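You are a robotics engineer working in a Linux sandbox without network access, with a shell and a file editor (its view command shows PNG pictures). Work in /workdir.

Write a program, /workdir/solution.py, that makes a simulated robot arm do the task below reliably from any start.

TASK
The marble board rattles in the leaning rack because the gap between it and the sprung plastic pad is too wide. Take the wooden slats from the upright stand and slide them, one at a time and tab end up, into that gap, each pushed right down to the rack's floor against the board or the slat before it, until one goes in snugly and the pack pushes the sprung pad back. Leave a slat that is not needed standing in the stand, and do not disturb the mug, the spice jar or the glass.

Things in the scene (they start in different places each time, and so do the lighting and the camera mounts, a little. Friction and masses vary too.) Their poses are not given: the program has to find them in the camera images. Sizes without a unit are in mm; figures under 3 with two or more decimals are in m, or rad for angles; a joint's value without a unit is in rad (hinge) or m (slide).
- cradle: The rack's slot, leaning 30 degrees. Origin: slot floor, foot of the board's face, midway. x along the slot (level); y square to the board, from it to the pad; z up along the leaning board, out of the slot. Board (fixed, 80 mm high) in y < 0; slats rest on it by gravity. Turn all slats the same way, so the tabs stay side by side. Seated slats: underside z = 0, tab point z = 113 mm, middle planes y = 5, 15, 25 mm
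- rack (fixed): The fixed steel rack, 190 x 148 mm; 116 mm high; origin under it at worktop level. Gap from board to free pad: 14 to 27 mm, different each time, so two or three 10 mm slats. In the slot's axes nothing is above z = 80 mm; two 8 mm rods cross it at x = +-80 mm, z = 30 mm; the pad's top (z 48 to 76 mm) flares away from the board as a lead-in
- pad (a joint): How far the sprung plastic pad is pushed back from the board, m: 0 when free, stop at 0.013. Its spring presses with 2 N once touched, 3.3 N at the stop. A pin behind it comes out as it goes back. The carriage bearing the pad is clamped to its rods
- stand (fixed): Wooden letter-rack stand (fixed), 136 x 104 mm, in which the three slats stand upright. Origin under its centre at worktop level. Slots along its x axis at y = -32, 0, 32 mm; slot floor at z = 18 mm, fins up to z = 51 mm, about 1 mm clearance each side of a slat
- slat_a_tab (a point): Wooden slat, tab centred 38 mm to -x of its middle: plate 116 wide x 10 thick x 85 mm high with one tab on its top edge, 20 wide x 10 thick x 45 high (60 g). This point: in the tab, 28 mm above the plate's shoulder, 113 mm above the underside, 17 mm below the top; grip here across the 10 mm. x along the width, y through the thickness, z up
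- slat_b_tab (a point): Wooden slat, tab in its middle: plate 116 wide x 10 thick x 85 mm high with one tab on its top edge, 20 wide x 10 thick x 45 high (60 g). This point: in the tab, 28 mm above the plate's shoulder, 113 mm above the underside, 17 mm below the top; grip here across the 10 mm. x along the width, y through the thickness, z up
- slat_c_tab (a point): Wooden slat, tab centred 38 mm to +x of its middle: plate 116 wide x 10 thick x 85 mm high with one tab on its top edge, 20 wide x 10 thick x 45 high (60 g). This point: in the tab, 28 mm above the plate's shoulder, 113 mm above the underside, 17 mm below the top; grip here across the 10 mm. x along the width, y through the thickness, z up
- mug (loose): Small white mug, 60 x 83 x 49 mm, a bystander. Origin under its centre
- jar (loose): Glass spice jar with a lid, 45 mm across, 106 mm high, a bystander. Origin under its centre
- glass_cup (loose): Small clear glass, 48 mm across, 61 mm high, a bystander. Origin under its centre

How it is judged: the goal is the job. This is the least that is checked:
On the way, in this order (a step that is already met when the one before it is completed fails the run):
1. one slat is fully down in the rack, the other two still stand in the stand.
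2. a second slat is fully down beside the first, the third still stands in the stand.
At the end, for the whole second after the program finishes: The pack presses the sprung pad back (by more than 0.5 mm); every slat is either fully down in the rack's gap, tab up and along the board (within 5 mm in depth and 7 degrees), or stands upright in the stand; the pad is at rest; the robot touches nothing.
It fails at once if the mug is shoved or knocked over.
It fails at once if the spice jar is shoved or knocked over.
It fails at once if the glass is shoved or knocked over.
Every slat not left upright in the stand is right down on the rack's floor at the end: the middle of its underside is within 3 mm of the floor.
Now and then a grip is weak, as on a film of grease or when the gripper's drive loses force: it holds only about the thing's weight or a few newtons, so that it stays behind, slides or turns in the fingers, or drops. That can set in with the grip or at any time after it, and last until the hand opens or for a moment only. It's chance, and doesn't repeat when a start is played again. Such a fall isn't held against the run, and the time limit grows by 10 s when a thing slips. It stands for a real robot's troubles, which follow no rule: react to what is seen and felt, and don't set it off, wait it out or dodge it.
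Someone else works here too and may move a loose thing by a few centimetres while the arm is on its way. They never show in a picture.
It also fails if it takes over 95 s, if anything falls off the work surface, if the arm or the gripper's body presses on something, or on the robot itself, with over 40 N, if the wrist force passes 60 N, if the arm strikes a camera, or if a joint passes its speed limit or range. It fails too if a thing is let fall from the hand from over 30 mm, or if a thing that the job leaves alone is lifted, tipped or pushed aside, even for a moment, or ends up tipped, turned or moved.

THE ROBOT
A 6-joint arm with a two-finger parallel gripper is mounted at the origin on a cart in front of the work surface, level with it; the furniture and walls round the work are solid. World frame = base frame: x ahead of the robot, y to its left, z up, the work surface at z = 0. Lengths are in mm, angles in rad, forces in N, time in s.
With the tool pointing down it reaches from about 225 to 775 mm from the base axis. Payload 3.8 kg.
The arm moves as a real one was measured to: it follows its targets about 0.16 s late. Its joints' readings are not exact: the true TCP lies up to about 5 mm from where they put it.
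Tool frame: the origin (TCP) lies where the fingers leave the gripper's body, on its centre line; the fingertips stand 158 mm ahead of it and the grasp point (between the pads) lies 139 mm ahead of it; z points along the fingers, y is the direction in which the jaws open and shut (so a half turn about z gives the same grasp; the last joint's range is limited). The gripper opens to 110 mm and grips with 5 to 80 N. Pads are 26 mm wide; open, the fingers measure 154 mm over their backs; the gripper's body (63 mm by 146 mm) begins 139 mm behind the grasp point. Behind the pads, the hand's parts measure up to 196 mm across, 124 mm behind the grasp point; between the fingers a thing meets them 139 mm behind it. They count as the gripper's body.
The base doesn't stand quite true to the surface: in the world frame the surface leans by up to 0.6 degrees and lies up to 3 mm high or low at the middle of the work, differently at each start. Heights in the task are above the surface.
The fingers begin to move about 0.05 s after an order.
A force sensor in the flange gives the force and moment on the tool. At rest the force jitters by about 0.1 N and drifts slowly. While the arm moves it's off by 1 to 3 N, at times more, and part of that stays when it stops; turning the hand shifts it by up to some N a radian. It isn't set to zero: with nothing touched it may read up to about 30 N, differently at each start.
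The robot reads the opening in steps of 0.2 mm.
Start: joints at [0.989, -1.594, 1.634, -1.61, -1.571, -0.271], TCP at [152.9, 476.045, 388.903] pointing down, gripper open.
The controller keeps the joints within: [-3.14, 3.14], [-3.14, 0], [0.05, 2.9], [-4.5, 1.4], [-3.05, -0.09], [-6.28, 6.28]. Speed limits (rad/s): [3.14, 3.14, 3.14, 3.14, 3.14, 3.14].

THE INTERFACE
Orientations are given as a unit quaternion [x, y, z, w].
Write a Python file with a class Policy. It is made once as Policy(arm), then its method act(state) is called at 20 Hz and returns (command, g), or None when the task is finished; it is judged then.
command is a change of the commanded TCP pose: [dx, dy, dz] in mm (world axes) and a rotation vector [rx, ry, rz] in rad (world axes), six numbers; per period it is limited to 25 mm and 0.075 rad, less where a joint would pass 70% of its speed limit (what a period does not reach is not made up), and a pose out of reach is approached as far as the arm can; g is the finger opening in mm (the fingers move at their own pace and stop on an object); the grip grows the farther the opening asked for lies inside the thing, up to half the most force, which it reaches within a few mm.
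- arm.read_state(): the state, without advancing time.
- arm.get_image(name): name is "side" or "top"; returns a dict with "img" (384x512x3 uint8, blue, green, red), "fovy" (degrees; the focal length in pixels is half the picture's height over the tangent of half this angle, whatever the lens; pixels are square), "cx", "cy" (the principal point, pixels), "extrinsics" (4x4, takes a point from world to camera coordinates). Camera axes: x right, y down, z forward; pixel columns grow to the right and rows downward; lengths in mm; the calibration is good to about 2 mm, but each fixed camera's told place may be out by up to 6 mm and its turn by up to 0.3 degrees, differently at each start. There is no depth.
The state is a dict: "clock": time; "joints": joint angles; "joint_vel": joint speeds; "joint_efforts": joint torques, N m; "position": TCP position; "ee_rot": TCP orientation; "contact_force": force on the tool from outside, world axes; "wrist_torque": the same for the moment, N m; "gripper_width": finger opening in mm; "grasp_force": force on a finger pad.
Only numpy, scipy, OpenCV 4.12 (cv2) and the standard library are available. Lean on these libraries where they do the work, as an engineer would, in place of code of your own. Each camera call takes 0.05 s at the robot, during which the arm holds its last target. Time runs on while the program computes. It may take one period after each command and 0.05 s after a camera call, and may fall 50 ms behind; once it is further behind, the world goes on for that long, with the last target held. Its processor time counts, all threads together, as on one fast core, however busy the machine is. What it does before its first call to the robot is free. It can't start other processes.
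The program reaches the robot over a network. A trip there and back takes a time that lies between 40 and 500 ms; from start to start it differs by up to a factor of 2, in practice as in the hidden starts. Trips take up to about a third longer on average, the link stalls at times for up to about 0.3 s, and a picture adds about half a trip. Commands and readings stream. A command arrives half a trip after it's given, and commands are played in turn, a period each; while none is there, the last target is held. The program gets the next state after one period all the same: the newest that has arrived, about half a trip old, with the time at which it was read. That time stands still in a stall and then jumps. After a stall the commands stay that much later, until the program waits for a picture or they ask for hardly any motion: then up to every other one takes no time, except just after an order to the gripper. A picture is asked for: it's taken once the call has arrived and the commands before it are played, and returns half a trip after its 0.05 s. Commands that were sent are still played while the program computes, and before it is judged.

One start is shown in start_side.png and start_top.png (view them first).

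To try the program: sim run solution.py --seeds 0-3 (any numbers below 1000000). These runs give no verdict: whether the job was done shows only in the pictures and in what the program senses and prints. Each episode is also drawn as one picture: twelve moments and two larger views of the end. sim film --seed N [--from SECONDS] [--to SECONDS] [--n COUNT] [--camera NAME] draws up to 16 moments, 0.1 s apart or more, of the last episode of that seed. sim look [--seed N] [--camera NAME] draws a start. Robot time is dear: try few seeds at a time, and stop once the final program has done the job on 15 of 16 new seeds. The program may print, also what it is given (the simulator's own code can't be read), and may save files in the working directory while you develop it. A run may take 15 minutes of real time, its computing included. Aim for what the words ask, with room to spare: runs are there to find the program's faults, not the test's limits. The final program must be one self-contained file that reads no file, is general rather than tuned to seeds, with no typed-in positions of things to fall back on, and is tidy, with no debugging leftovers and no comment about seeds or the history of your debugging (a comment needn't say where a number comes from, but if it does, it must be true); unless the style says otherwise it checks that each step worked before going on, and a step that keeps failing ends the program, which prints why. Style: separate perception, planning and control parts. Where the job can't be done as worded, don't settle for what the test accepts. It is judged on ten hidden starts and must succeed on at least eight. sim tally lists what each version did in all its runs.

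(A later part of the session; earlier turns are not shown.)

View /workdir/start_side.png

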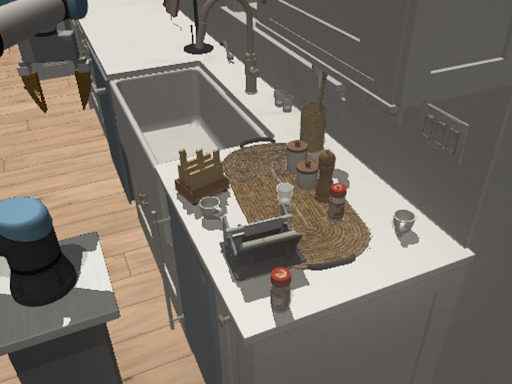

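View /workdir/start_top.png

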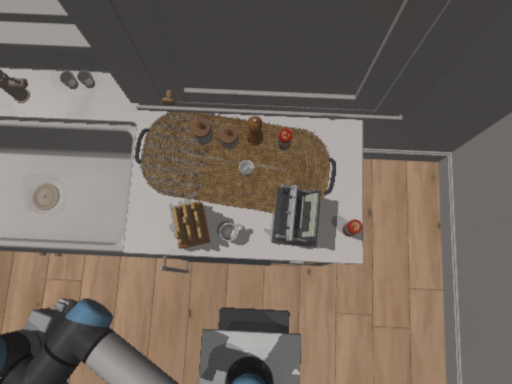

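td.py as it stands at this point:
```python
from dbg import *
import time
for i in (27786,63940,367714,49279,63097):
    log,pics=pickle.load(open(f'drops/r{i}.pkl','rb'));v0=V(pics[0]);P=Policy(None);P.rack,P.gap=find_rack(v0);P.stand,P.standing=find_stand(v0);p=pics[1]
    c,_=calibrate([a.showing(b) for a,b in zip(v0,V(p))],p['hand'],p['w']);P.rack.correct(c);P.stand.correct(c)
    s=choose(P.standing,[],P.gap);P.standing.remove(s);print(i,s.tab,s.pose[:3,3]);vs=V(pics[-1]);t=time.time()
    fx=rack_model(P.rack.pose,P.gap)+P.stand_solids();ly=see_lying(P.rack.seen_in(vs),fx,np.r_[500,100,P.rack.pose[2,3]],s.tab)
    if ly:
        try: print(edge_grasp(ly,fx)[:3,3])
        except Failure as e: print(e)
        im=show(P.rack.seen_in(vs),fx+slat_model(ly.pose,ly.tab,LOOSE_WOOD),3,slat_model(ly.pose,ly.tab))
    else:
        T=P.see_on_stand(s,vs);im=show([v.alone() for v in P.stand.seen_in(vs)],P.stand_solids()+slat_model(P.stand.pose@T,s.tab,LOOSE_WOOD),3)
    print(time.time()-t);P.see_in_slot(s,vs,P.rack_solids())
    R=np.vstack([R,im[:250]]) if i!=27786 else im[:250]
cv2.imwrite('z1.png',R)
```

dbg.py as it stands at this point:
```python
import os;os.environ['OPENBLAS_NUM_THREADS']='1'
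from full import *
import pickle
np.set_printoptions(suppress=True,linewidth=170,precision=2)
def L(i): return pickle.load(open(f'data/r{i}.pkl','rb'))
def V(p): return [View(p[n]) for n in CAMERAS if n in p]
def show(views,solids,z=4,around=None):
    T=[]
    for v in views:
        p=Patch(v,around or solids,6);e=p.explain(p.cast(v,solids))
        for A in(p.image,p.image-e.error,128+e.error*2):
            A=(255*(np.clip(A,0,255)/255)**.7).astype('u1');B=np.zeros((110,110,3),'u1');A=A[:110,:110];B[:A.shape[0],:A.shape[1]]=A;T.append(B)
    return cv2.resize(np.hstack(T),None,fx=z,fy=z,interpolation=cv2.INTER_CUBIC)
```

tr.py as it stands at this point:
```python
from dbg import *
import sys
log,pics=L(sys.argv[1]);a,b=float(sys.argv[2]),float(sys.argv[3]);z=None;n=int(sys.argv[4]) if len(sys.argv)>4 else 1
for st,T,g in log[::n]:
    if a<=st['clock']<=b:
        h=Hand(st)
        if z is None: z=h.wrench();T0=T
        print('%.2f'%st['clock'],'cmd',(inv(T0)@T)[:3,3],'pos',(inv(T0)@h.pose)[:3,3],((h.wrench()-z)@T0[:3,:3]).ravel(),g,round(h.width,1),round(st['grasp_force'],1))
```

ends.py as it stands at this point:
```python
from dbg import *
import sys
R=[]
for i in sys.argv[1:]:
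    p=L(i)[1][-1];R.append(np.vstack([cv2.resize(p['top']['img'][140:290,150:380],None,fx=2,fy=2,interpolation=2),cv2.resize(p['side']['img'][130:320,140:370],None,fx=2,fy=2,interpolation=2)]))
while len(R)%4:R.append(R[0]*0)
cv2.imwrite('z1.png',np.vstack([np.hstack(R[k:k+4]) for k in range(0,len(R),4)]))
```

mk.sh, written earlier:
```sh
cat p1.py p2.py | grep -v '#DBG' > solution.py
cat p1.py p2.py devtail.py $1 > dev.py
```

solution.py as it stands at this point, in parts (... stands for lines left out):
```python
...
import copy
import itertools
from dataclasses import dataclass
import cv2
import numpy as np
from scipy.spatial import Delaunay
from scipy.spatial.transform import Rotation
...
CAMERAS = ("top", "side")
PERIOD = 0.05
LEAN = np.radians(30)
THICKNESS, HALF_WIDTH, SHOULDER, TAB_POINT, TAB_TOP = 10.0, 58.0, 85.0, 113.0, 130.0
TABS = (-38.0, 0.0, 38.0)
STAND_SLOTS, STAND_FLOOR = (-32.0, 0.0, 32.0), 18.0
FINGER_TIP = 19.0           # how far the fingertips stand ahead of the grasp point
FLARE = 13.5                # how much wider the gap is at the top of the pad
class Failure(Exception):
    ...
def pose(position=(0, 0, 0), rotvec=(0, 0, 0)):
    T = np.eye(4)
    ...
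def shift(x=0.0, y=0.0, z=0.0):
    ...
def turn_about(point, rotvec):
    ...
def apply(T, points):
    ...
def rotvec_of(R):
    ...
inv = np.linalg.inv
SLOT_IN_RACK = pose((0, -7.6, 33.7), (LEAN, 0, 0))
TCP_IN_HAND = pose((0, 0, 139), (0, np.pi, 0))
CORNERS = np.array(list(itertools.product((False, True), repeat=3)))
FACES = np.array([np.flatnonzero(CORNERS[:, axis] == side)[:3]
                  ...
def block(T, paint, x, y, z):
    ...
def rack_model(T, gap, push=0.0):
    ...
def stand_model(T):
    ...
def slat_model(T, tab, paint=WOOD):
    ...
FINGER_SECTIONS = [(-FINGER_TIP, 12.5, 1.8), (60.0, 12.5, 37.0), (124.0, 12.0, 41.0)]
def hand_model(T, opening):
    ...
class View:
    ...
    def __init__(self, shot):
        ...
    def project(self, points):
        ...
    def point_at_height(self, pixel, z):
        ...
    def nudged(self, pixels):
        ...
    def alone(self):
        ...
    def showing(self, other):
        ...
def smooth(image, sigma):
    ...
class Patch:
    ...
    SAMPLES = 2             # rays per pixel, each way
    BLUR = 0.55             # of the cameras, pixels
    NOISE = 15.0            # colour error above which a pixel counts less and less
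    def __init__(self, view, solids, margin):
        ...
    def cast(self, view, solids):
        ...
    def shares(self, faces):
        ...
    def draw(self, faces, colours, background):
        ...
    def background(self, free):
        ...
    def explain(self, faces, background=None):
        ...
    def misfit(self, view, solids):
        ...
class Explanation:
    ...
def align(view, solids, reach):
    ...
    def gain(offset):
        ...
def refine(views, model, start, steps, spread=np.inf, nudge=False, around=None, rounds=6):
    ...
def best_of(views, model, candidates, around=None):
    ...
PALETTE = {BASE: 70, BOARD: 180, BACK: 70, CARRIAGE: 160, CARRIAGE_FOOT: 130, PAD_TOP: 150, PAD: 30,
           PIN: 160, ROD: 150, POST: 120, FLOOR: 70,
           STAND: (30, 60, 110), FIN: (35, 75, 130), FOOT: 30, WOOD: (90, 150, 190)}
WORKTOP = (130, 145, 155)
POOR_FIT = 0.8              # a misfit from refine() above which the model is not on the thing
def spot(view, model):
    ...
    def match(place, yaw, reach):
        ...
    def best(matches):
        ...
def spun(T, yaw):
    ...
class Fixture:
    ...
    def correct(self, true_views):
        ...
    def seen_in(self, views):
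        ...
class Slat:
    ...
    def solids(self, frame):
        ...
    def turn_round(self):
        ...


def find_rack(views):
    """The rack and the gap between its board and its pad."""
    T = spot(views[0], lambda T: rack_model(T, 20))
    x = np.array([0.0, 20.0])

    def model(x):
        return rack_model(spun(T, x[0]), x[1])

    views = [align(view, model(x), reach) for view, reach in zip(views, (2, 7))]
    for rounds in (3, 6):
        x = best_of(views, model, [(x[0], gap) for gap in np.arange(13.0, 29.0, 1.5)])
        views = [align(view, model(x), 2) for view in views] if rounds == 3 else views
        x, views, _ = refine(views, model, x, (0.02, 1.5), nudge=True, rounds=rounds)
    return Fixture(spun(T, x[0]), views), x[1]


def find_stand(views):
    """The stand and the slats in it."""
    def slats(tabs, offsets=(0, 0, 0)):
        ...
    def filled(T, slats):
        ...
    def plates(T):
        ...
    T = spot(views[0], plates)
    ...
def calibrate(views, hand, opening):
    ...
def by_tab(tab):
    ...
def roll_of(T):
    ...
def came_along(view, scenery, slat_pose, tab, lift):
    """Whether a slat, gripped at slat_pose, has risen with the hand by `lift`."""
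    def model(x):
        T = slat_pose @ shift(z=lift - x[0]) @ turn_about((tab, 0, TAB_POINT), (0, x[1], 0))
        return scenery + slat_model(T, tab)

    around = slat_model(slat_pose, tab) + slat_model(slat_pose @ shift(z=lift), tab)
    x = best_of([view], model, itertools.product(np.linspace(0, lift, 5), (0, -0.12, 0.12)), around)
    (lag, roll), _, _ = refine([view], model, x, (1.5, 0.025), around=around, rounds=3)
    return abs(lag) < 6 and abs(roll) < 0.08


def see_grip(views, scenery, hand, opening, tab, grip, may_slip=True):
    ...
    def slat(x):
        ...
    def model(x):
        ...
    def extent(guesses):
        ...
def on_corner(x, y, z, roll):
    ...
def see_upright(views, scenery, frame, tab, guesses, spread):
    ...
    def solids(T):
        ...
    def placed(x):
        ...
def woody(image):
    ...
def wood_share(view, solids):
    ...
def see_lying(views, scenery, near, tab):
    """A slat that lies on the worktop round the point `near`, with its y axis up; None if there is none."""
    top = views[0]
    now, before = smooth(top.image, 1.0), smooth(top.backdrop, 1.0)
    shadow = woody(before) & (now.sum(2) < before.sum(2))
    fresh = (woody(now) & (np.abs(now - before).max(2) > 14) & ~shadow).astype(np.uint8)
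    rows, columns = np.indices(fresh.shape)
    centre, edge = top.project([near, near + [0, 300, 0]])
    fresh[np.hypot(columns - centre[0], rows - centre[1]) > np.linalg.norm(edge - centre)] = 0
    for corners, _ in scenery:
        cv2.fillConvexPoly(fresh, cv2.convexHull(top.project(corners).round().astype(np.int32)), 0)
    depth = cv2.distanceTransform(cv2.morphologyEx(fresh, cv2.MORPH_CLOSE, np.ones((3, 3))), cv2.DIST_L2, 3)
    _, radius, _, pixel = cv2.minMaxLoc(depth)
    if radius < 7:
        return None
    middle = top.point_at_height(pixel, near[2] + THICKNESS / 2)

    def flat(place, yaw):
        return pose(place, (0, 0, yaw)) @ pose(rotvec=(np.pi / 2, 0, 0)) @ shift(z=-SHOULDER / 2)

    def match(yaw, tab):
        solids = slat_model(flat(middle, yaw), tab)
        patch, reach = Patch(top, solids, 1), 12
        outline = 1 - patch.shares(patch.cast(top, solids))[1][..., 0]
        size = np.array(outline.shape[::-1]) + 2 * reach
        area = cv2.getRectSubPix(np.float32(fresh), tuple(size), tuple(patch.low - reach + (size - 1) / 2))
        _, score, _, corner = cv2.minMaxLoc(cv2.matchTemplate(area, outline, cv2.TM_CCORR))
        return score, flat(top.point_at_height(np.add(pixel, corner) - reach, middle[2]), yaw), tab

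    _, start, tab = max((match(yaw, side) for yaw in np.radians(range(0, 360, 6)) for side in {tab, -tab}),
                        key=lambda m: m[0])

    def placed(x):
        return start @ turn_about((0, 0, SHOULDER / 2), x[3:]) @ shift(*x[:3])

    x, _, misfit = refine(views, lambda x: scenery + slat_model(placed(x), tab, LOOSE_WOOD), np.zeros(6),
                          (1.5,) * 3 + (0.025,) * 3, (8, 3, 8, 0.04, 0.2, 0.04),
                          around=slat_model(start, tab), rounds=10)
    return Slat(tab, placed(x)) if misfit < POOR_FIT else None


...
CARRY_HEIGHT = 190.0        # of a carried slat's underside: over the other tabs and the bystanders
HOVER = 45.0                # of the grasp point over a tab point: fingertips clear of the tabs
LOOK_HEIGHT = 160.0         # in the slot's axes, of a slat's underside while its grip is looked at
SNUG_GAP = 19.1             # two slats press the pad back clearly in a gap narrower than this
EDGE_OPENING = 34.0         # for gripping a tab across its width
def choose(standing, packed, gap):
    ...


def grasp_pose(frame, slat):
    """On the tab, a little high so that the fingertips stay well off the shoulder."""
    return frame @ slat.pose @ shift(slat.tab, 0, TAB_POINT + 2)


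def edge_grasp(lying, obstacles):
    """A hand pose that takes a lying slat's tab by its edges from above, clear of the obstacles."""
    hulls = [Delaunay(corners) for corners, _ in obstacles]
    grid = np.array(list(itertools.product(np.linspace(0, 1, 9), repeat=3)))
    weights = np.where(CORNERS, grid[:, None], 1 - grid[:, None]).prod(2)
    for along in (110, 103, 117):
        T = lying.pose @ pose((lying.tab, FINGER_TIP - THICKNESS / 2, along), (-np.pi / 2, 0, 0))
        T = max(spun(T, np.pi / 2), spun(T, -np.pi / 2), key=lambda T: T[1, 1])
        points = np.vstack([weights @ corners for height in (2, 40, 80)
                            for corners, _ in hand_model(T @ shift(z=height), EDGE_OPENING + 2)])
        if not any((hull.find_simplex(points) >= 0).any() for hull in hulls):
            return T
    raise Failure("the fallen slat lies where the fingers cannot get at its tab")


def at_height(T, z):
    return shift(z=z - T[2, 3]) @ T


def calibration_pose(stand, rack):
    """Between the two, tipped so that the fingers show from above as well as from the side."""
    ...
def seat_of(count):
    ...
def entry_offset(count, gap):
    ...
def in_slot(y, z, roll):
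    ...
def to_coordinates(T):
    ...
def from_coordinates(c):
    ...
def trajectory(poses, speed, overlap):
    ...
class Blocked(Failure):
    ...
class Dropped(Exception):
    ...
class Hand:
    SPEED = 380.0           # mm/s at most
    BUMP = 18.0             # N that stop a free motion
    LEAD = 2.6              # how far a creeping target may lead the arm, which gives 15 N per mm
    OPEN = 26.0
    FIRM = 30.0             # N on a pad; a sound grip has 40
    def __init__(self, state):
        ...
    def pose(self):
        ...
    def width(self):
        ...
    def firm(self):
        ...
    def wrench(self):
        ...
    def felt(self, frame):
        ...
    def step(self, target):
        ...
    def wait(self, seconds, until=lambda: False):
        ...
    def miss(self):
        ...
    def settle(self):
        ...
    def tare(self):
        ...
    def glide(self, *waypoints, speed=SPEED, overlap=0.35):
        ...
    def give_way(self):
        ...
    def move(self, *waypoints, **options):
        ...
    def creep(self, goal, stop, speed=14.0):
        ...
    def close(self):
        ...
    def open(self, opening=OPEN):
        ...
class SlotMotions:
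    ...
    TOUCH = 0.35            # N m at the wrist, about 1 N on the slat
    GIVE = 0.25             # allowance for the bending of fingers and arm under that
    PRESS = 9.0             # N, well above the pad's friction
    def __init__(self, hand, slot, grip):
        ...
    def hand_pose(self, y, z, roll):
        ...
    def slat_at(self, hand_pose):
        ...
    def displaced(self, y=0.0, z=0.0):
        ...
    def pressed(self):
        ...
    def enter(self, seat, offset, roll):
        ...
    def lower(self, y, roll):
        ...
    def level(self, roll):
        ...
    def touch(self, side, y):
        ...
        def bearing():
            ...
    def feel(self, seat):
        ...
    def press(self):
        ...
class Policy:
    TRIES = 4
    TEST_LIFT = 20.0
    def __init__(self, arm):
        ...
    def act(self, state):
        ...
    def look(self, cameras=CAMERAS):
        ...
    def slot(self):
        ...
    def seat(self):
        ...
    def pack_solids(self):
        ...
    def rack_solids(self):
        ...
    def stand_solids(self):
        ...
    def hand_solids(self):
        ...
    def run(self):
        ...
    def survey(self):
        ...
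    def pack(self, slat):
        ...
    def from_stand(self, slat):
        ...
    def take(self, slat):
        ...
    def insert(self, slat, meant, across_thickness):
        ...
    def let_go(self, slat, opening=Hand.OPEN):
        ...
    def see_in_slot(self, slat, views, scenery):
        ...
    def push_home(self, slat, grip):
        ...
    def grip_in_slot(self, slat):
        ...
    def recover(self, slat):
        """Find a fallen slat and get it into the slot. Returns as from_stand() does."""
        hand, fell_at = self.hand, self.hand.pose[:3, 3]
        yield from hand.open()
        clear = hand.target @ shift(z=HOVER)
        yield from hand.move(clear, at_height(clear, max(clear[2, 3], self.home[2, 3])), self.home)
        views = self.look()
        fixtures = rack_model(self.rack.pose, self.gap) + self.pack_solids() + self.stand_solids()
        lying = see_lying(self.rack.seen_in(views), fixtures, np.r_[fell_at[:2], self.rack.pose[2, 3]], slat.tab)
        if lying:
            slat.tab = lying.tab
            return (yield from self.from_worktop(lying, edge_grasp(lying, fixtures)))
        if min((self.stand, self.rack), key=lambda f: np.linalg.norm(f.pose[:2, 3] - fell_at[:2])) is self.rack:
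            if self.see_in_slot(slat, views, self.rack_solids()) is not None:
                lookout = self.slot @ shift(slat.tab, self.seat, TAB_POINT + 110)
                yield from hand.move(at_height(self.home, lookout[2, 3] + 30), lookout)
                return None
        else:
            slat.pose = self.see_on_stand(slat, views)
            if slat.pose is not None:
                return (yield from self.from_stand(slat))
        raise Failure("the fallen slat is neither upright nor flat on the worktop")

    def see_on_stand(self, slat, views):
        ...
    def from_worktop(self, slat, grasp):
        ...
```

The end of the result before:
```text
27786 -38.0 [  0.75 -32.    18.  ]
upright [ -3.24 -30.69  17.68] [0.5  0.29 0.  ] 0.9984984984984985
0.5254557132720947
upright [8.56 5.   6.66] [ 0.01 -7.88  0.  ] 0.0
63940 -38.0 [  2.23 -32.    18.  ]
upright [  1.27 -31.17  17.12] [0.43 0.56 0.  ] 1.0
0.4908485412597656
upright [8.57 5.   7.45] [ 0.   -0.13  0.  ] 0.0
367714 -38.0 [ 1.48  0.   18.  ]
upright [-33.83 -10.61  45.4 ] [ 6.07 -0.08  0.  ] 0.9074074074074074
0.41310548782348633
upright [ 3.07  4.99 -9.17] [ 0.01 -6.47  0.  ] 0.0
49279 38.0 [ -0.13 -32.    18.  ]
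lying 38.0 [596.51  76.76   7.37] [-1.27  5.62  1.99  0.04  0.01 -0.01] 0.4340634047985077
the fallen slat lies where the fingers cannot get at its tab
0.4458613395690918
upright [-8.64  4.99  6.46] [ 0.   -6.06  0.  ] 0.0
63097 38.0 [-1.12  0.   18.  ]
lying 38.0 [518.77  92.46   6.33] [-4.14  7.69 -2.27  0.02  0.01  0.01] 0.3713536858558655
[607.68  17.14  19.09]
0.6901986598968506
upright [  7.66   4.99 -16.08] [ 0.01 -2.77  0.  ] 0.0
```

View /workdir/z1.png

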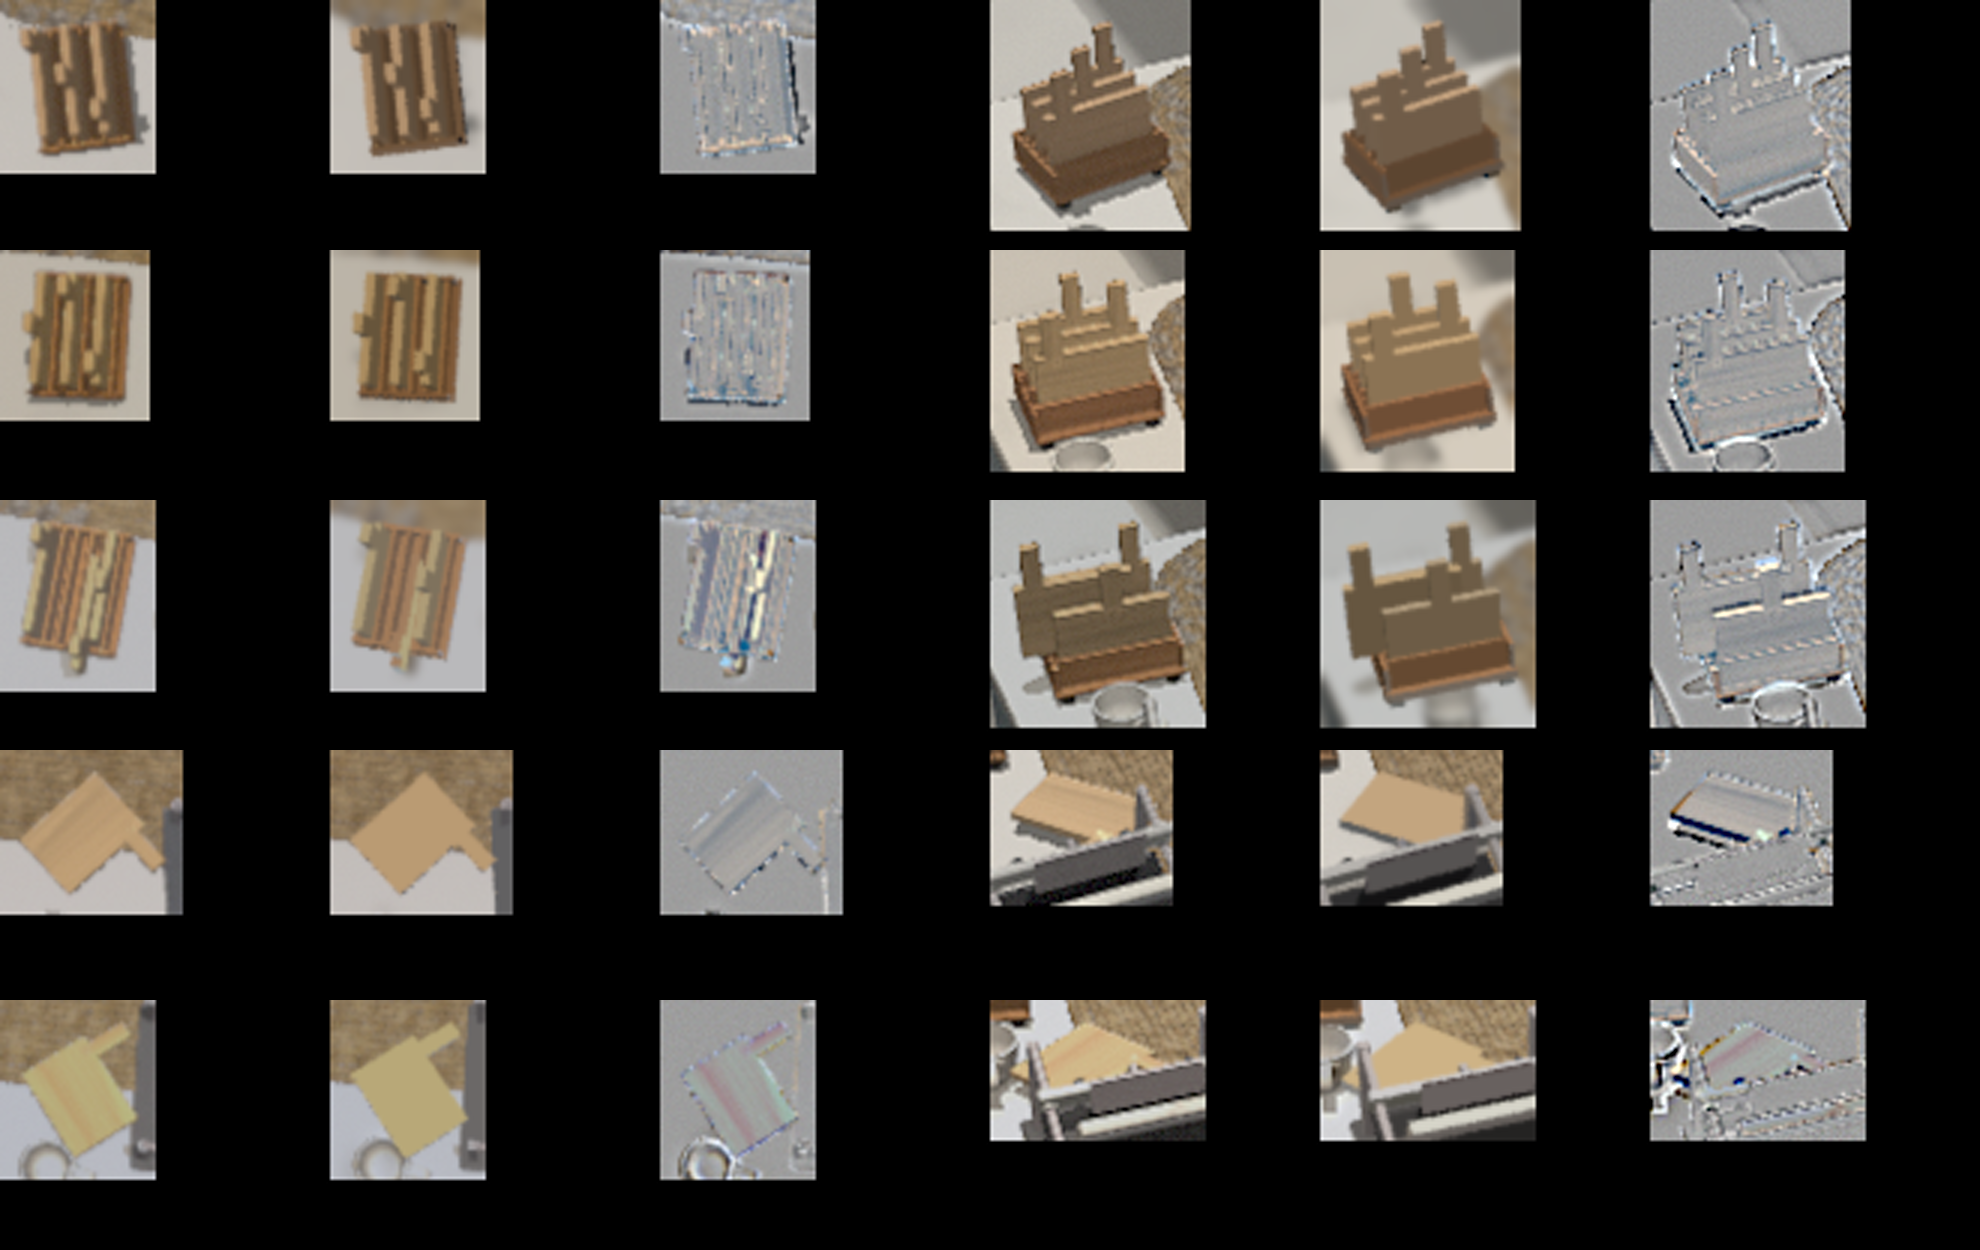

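```bash
cd /workdir; python3 - <<'E'
s=open('p2.py').read()
a=s.index("    x, _, misfit = refine(views, lambda x: scenery + slat_model(placed(x), tab, LOOSE_WOOD), np.zeros(6)");b=s.index('    print("lying"')
s=s[:a]+'''    def model(x):
        return scenery + slat_model(placed(x), tab, LOOSE_WOOD)

    around = slat_model(start, tab) + slat_model(start @ shift(y=15), tab)
    x = best_of(views, model, [(0, height, 0, 0, 0, 0) for height in range(0, 20, 4)], around)
    x, _, misfit = refine(views, model, x, (1.5,) * 3 + (0.025,) * 3, (8, 8, 8, 0.1, 0.2, 0.1),
                          around=around, rounds=12)
'''+s[b:]
open('p2.py','w').write(s)
E
sh mk.sh inj.py; python3 td.py | grep -A1 lying; sim run dev.py --seeds 5,15 | grep -v -e drawn -e printed
```

```text
lying 38.0 [596.79  75.76   7.67] [-0.98  9.47  3.15 -0.05 -0.01  0.01] 0.3028331696987152
the fallen slat lies where the fingers cannot get at its tab
--
lying 38.0 [518.86  92.52  11.32] [-5.74 12.39 -2.25  0.01  0.   -0.09] 0.3304471969604492
[607.93  16.91  20.8 ]
seed 5: ran (18.11 s, 1.18 s of it while the program computed)
  peaks (forces smoothed over 0.04 s; joint_speed as a share of its limit): {'wrist_N': 1.64, 'joint_speed': 0.4}
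      0.0 id 63097
      4.2 gap 14.68 cal 0.31 rack [544.76 -81.6   -6.97] stand [470.97 221.09  -5.66]
      8.4 along -0.06 -0.02
     11.1 The slat has fallen; looking for it.
     16.2 lying 38.0 [592.24  63.64   8.57] [ 0.55  7.32  2.12  0.08 -0.05 -0.  ] 0.34
     16.2 Stopped: the fallen slat lies where the fingers cannot get at its tab
seed 15: ran (33.0 s, 1.44 s of it while the program computed)
  peaks (forces smoothed over 0.04 s; joint_speed as a share of its limit): {'wrist_N': 23.61, 'joint_speed': 0.39}
      0.0 id 367714
      4.3 gap 20.83 cal 0.26 rack [537.36 -81.28  -5.88] stand [497.04 206.65  -5.48]
      8.6 along 13.59 1.79
     10.7 grip 7.1 40.0
     10.7 The grip on the slat is poor; taking it again.
     13.0 along -1.47 1.38
     15.2 The slat has fallen; looking for it.
     19.6 lying -38.0 [451.51 165.06  -0.73] [ 2.05  9.45 -3.24 -0.21 -0.1   0.15] 0.66
     27.8 edge 12.38 39.92
     31.3 held [-0.75  0.23  0.57  2.14  6.58] -1.05 0.83
     31.3 Stopped: the slat in the hand is not to be made out in the pictures
2 run
```

```bash
cd /workdir; cp data/r63097.pkl drops/r1.pkl; cp data/r367714.pkl drops/r2.pkl; python3 -c "
from dbg import *
R=[]
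for i,k in((63097,-1),(367714,2),(367714,-2),(367714,-1)):
    p=L(i)[1][k];q=p if 'top' in p else L(i)[1][0];R.append(np.vstack([cv2.resize(q['top']['img'][140:290,150:380],None,fx=2,fy=2,interpolation=2),cv2.resize(p['side']['img'][130:320,140:370],None,fx=2,fy=2,interpolation=2)]))
cv2.imwrite('z1.png',np.hstack(R))"; python3 tr.py 367714 7.4 9 2
```

View /workdir/z1.png

```text
7.45 cmd [0. 0. 0.] pos [-0.02 -0.    0.24] [0. 0. 0. 0. 0. 0.] 26.0 26.0 0.0
7.54 cmd [0. 0. 0.] pos [-0.01  0.    0.08] [-0.03 -0.02  0.25  0.01  0.   -0.01] 26.0 26.0 0.0
7.62 cmd [0. 0. 0.] pos [-0.01 -0.    0.02] [ 0.4   0.04  0.43 -0.    0.01 -0.01] 0.0 26.0 0.0
7.72 cmd [0. 0. 0.] pos [-0.01  0.    0.  ] [ 0.08  0.09  0.32 -0.01  0.01 -0.01] 0.0 26.0 0.0
7.83 cmd [0. 0. 0.] pos [-0.    0.01  0.  ] [ 0.16 -0.3   0.84  0.14 -0.    0.02] 0.0 7.9 41.3
7.95 cmd [0.  0.  1.1] pos [0.02 0.02 0.02] [-0.1  -0.09  0.71  0.04  0.02 -0.  ] 0.0 7.9 40.0
8.05 cmd [0.   0.   8.53] pos [0.01 0.02 0.01] [-0.19  0.23  0.27  0.03 -0.   -0.  ] 0.0 9.4 9.9
8.14 cmd [ 0.    0.   17.18] pos [-0.03 -0.    0.09] [ 0.02 -0.11 -0.42 -0.    0.   -0.01] 0.0 9.7 6.1
8.24 cmd [ 0.  0. 20.] pos [-0.16 -0.05  2.11] [ 0.33  0.22 -0.93 -0.01  0.01 -0.03] 0.0 9.7 6.1
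8.35 cmd [ 0.  0. 20.] pos [-0.08 -0.03  8.78] [-0.61  0.5  -0.93  0.01 -0.01 -0.01] 0.0 9.5 6.1
8.44 cmd [ 0.  0. 20.] pos [ 0.09  0.02 15.01] [ 0.63 -0.55 -0.77  0.03 -0.02  0.01] 0.0 9.5 6.1
8.53 cmd [ 0.  0. 20.] pos [ 0.11  0.03 18.3 ] [ 0.71  0.08 -0.61  0.01 -0.05  0.  ] 0.0 7.1 40.0
8.64 cmd [ 0.  0. 20.] pos [ 0.04 -0.   19.53] [ 0.86  0.28 -0.73  0.01 -0.06 -0.01] 0.0 7.1 40.0
```

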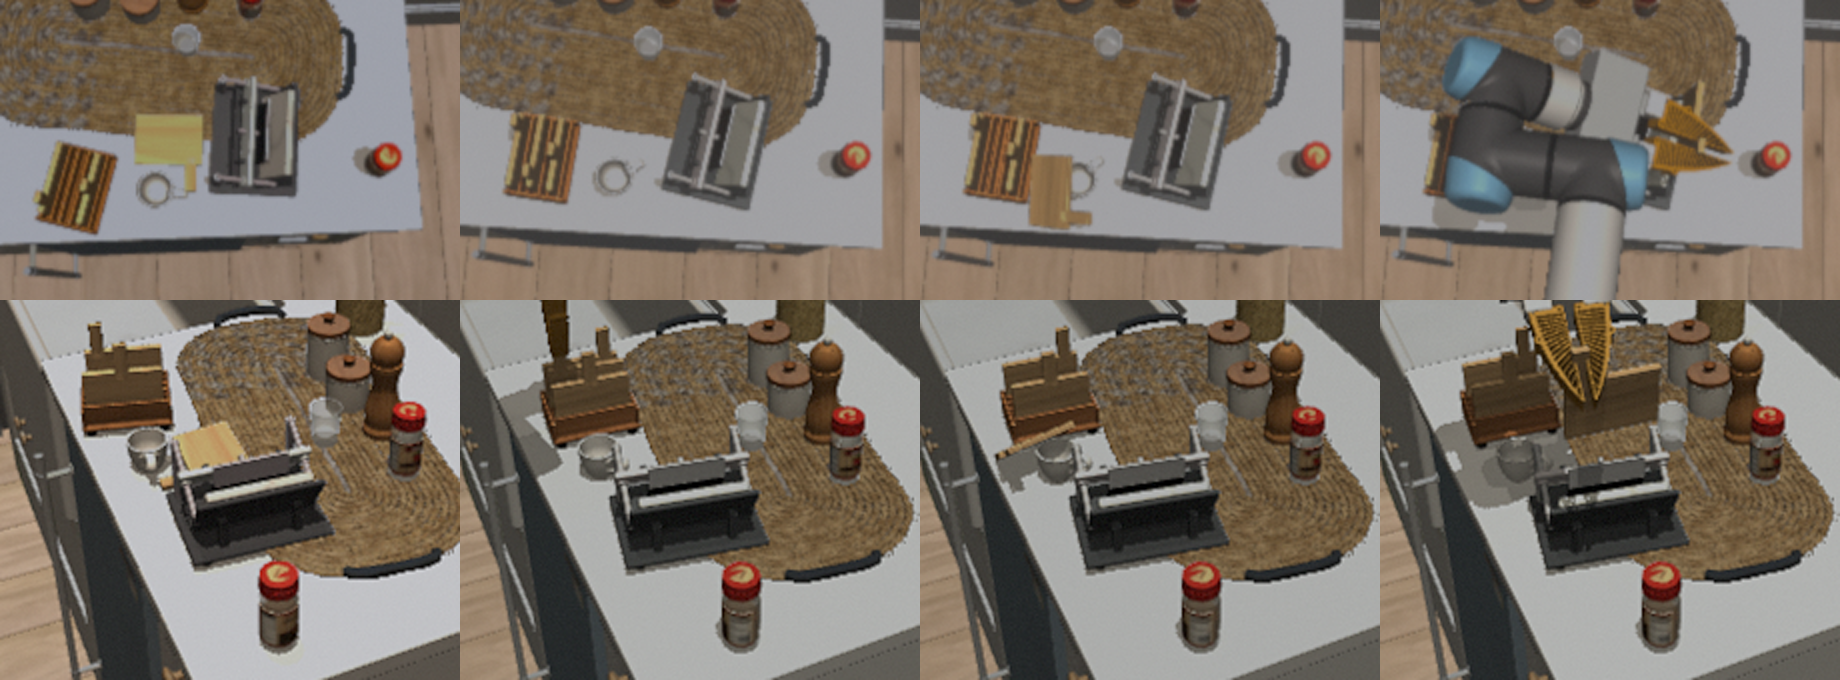

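```bash
cd /workdir; python3 - <<'E'
s=open('p2.py').read()
s=s.replace('''    return Slat(tab, placed(x)) if misfit < POOR_FIT else None
''','''    if misfit > 0.55 or np.hypot(x[3], x[5]) > 0.17:
        raise Failure("the fallen slat lies propped up on something")
    return Slat(tab, placed(x))


def see_clutter(top, scenery, near):
    """Points on the outlines of pale things, such as the mug and the glass, close to the point `near`."""
    known = woody(smooth(top.image, 1.0)).astype(np.uint8)
    for corners, _ in scenery:
        cv2.fillConvexPoly(known, cv2.convexHull(top.project(corners).round().astype(np.int32)), 1)
    edges = cv2.Canny(top.image.astype(np.uint8), 30, 60) > 0
    pixels = np.argwhere(edges & (cv2.dilate(known, np.ones((5, 5))) == 0))[:, ::-1]
    pixels = pixels[np.linalg.norm(pixels - top.project(near), axis=1) < 30]
    return np.reshape([top.point_at_height(pixel, near[2] + 25) for pixel in pixels], (-1, 3))
''')
a=s.index("def edge_grasp");b=s.index("def at_height")
s=s[:a]+'''def edge_grasp(lying, fixtures, clutter):
    """A hand pose that takes a lying slat's tab by its edges from above, clear of all else."""
    hulls = [Delaunay(corners) for corners, _ in fixtures]
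    grid = np.array(list(itertools.product(np.linspace(0, 1, 9), repeat=3)))
    weights = np.where(CORNERS, grid[:, None], 1 - grid[:, None]).prod(2)
    for tilt, along in itertools.product((0, 0.2, -0.15), (110, 103, 117)):
        tips = pose((lying.tab, 12.5 * abs(tilt) - THICKNESS / 2, along), (tilt - np.pi / 2, 0, 0))
        T = lying.pose @ tips @ shift(z=FINGER_TIP)
        T = max(spun(T, np.pi / 2), spun(T, -np.pi / 2), key=lambda T: T[1, 1])
        crowded = np.all(np.abs(apply(inv(T), clutter)[:, :2]) < (16, EDGE_OPENING / 2 + 26), axis=1).sum() > 2
        points = np.vstack([weights @ corners for height in (2, 40, 80)
                            for corners, _ in hand_model(T @ shift(z=height), EDGE_OPENING + 2)])
        if not crowded and not any((hull.find_simplex(points) >= 0).any() for hull in hulls):
            return T
    raise Failure("the fallen slat lies where the fingers cannot get at its tab")


'''+s[b:]
s=s.replace('''        lying = see_lying(self.rack.seen_in(views), fixtures, np.r_[fell_at[:2], self.rack.pose[2, 3]], slat.tab)
        if lying:
            slat.tab = lying.tab
            return (yield from self.from_worktop(lying, edge_grasp(lying, fixtures)))
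''','''        shown = self.rack.seen_in(views)
        lying = see_lying(shown, fixtures, np.r_[fell_at[:2], self.rack.pose[2, 3]], slat.tab)
        if lying:
            slat.tab = lying.tab
            clutter = see_clutter(shown[0], fixtures, apply(lying.pose, (lying.tab, 0, TAB_POINT)))
            return (yield from self.from_worktop(lying, edge_grasp(lying, fixtures, clutter)))
''')
open('p2.py','w').write(s)
E
cat > inj2.py <<'E'
_take=_P.take
def take(s,slat):
    yield from _take(s,slat)
    if not hasattr(s,'did'):
        s.did=1;h=s.hand
        yield from h.move(at_height(h.target,300),pose((600,110,300),(0,0,1.57)))
        yield from h.move(pose((600,110,95),(0,0,1.57))@pose(rotvec=(SIGN[s.id],0,0)))
        yield from h.open(50);yield from h.wait(.5);yield from h.move(at_height(h.target,200));h.opening=26
        raise Dropped
_P.take=take
SIGN={63097:.9,49279:-.9}
E
sh mk.sh inj2.py; sim run dev.py --seeds 5,3 | grep -v -e printed; python3 ends.py 63097 49279
```

View /workdir/z1.png

```text
seed 5: stopped at 21.88 s: the arm or the gripper's body pressed on something with over 40 N (arm wrist2 on wallcab_right_c14) (21.88 s, 0.97 s of it while the program computed)
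  peaks (forces smoothed over 0.04 s; joint_speed as a share of its limit): {'wrist_N': 12.12, 'joint_speed': 0.4}
      0.0 id 63097
      4.3 gap 14.68 cal 0.31 rack [544.72 -81.53  -7.  ] stand [470.91 221.16  -5.67]
      8.5 along 19.69 0.26
     11.2 grip 9.97 1.39
     11.2 The grip on the slat is poor; taking it again.
     13.0 along -0.02 -2.77
     15.7 grip 9.21 13.48
     15.7 The grip on the slat is poor; taking it again.
     17.5 along -0.05 -0.12
seed 3: stopped at 95.01 s: out of time (95.01 s, 1.68 s of it while the program computed)
  peaks (forces smoothed over 0.04 s; joint_speed as a share of its limit): {'wrist_N': 21.57, 'joint_speed': 0.7}
      0.0 id 49279
      4.1 gap 22.59 cal 0.21 rack [ 499.55 -118.49   -4.89] stand [471.95 224.58  -8.5 ]
      8.2 along -0.55 0.05
     16.8 The slat has fallen; looking for it.
     20.3 lying -38.0 [697.24  70.07   7.18] [ 1.48  6.56  1.05  0.01 -0.   -0.  ] 0.29
     27.2 table 1.22
     27.9 edge 17.37 40.0
     32.8 held [-1.07 -0.72 -1.08 -3.57  2.72] 0.11 0.4
     43.6 upright [1.09 4.98 1.59] [-0.01 -0.6   0.  ] 1.0
     43.6 The slat is not surely down; gripping it to push it home.
     49.3 felt 6.78 None 40.0
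     50.2 press True 1.58 [-2.3   0.8  11.57] 40.0
     51.7 upright [1.21 4.99 1.58] [-0.01 -0.61  0.  ] 1.0
     51.7 Slat 1 is down, clear of the pad.
     59.1 along 5.52 0.36
     64.5 held [0.3  0.52 0.11 1.02 2.  ] -0.81 0.24
     73.3 felt 14.85 None 40.0
     74.1 press True 2.14 [-2.62  1.71 10.34] 40.0
     75.7 upright [ 0.63 15.    1.19] [-0.02 -0.63  0.  ] 1.0
     75.7 Slat 2 is down, clear of the pad.
     80.9 along 0.14 -0.16
     84.2 held [ 0.48  0.64  0.72 -0.1   0.53] -0.58 0.31
     93.2 felt 24.73 -0.15 40.0
     94.3 press True 0.62 [-3.41  1.06 11.18] 40.01
seed 3 drawn, picture: /workdir/pics/film_40_3.png
seed 5 drawn, picture: /workdir/pics/film_40_5.png
2 run
```

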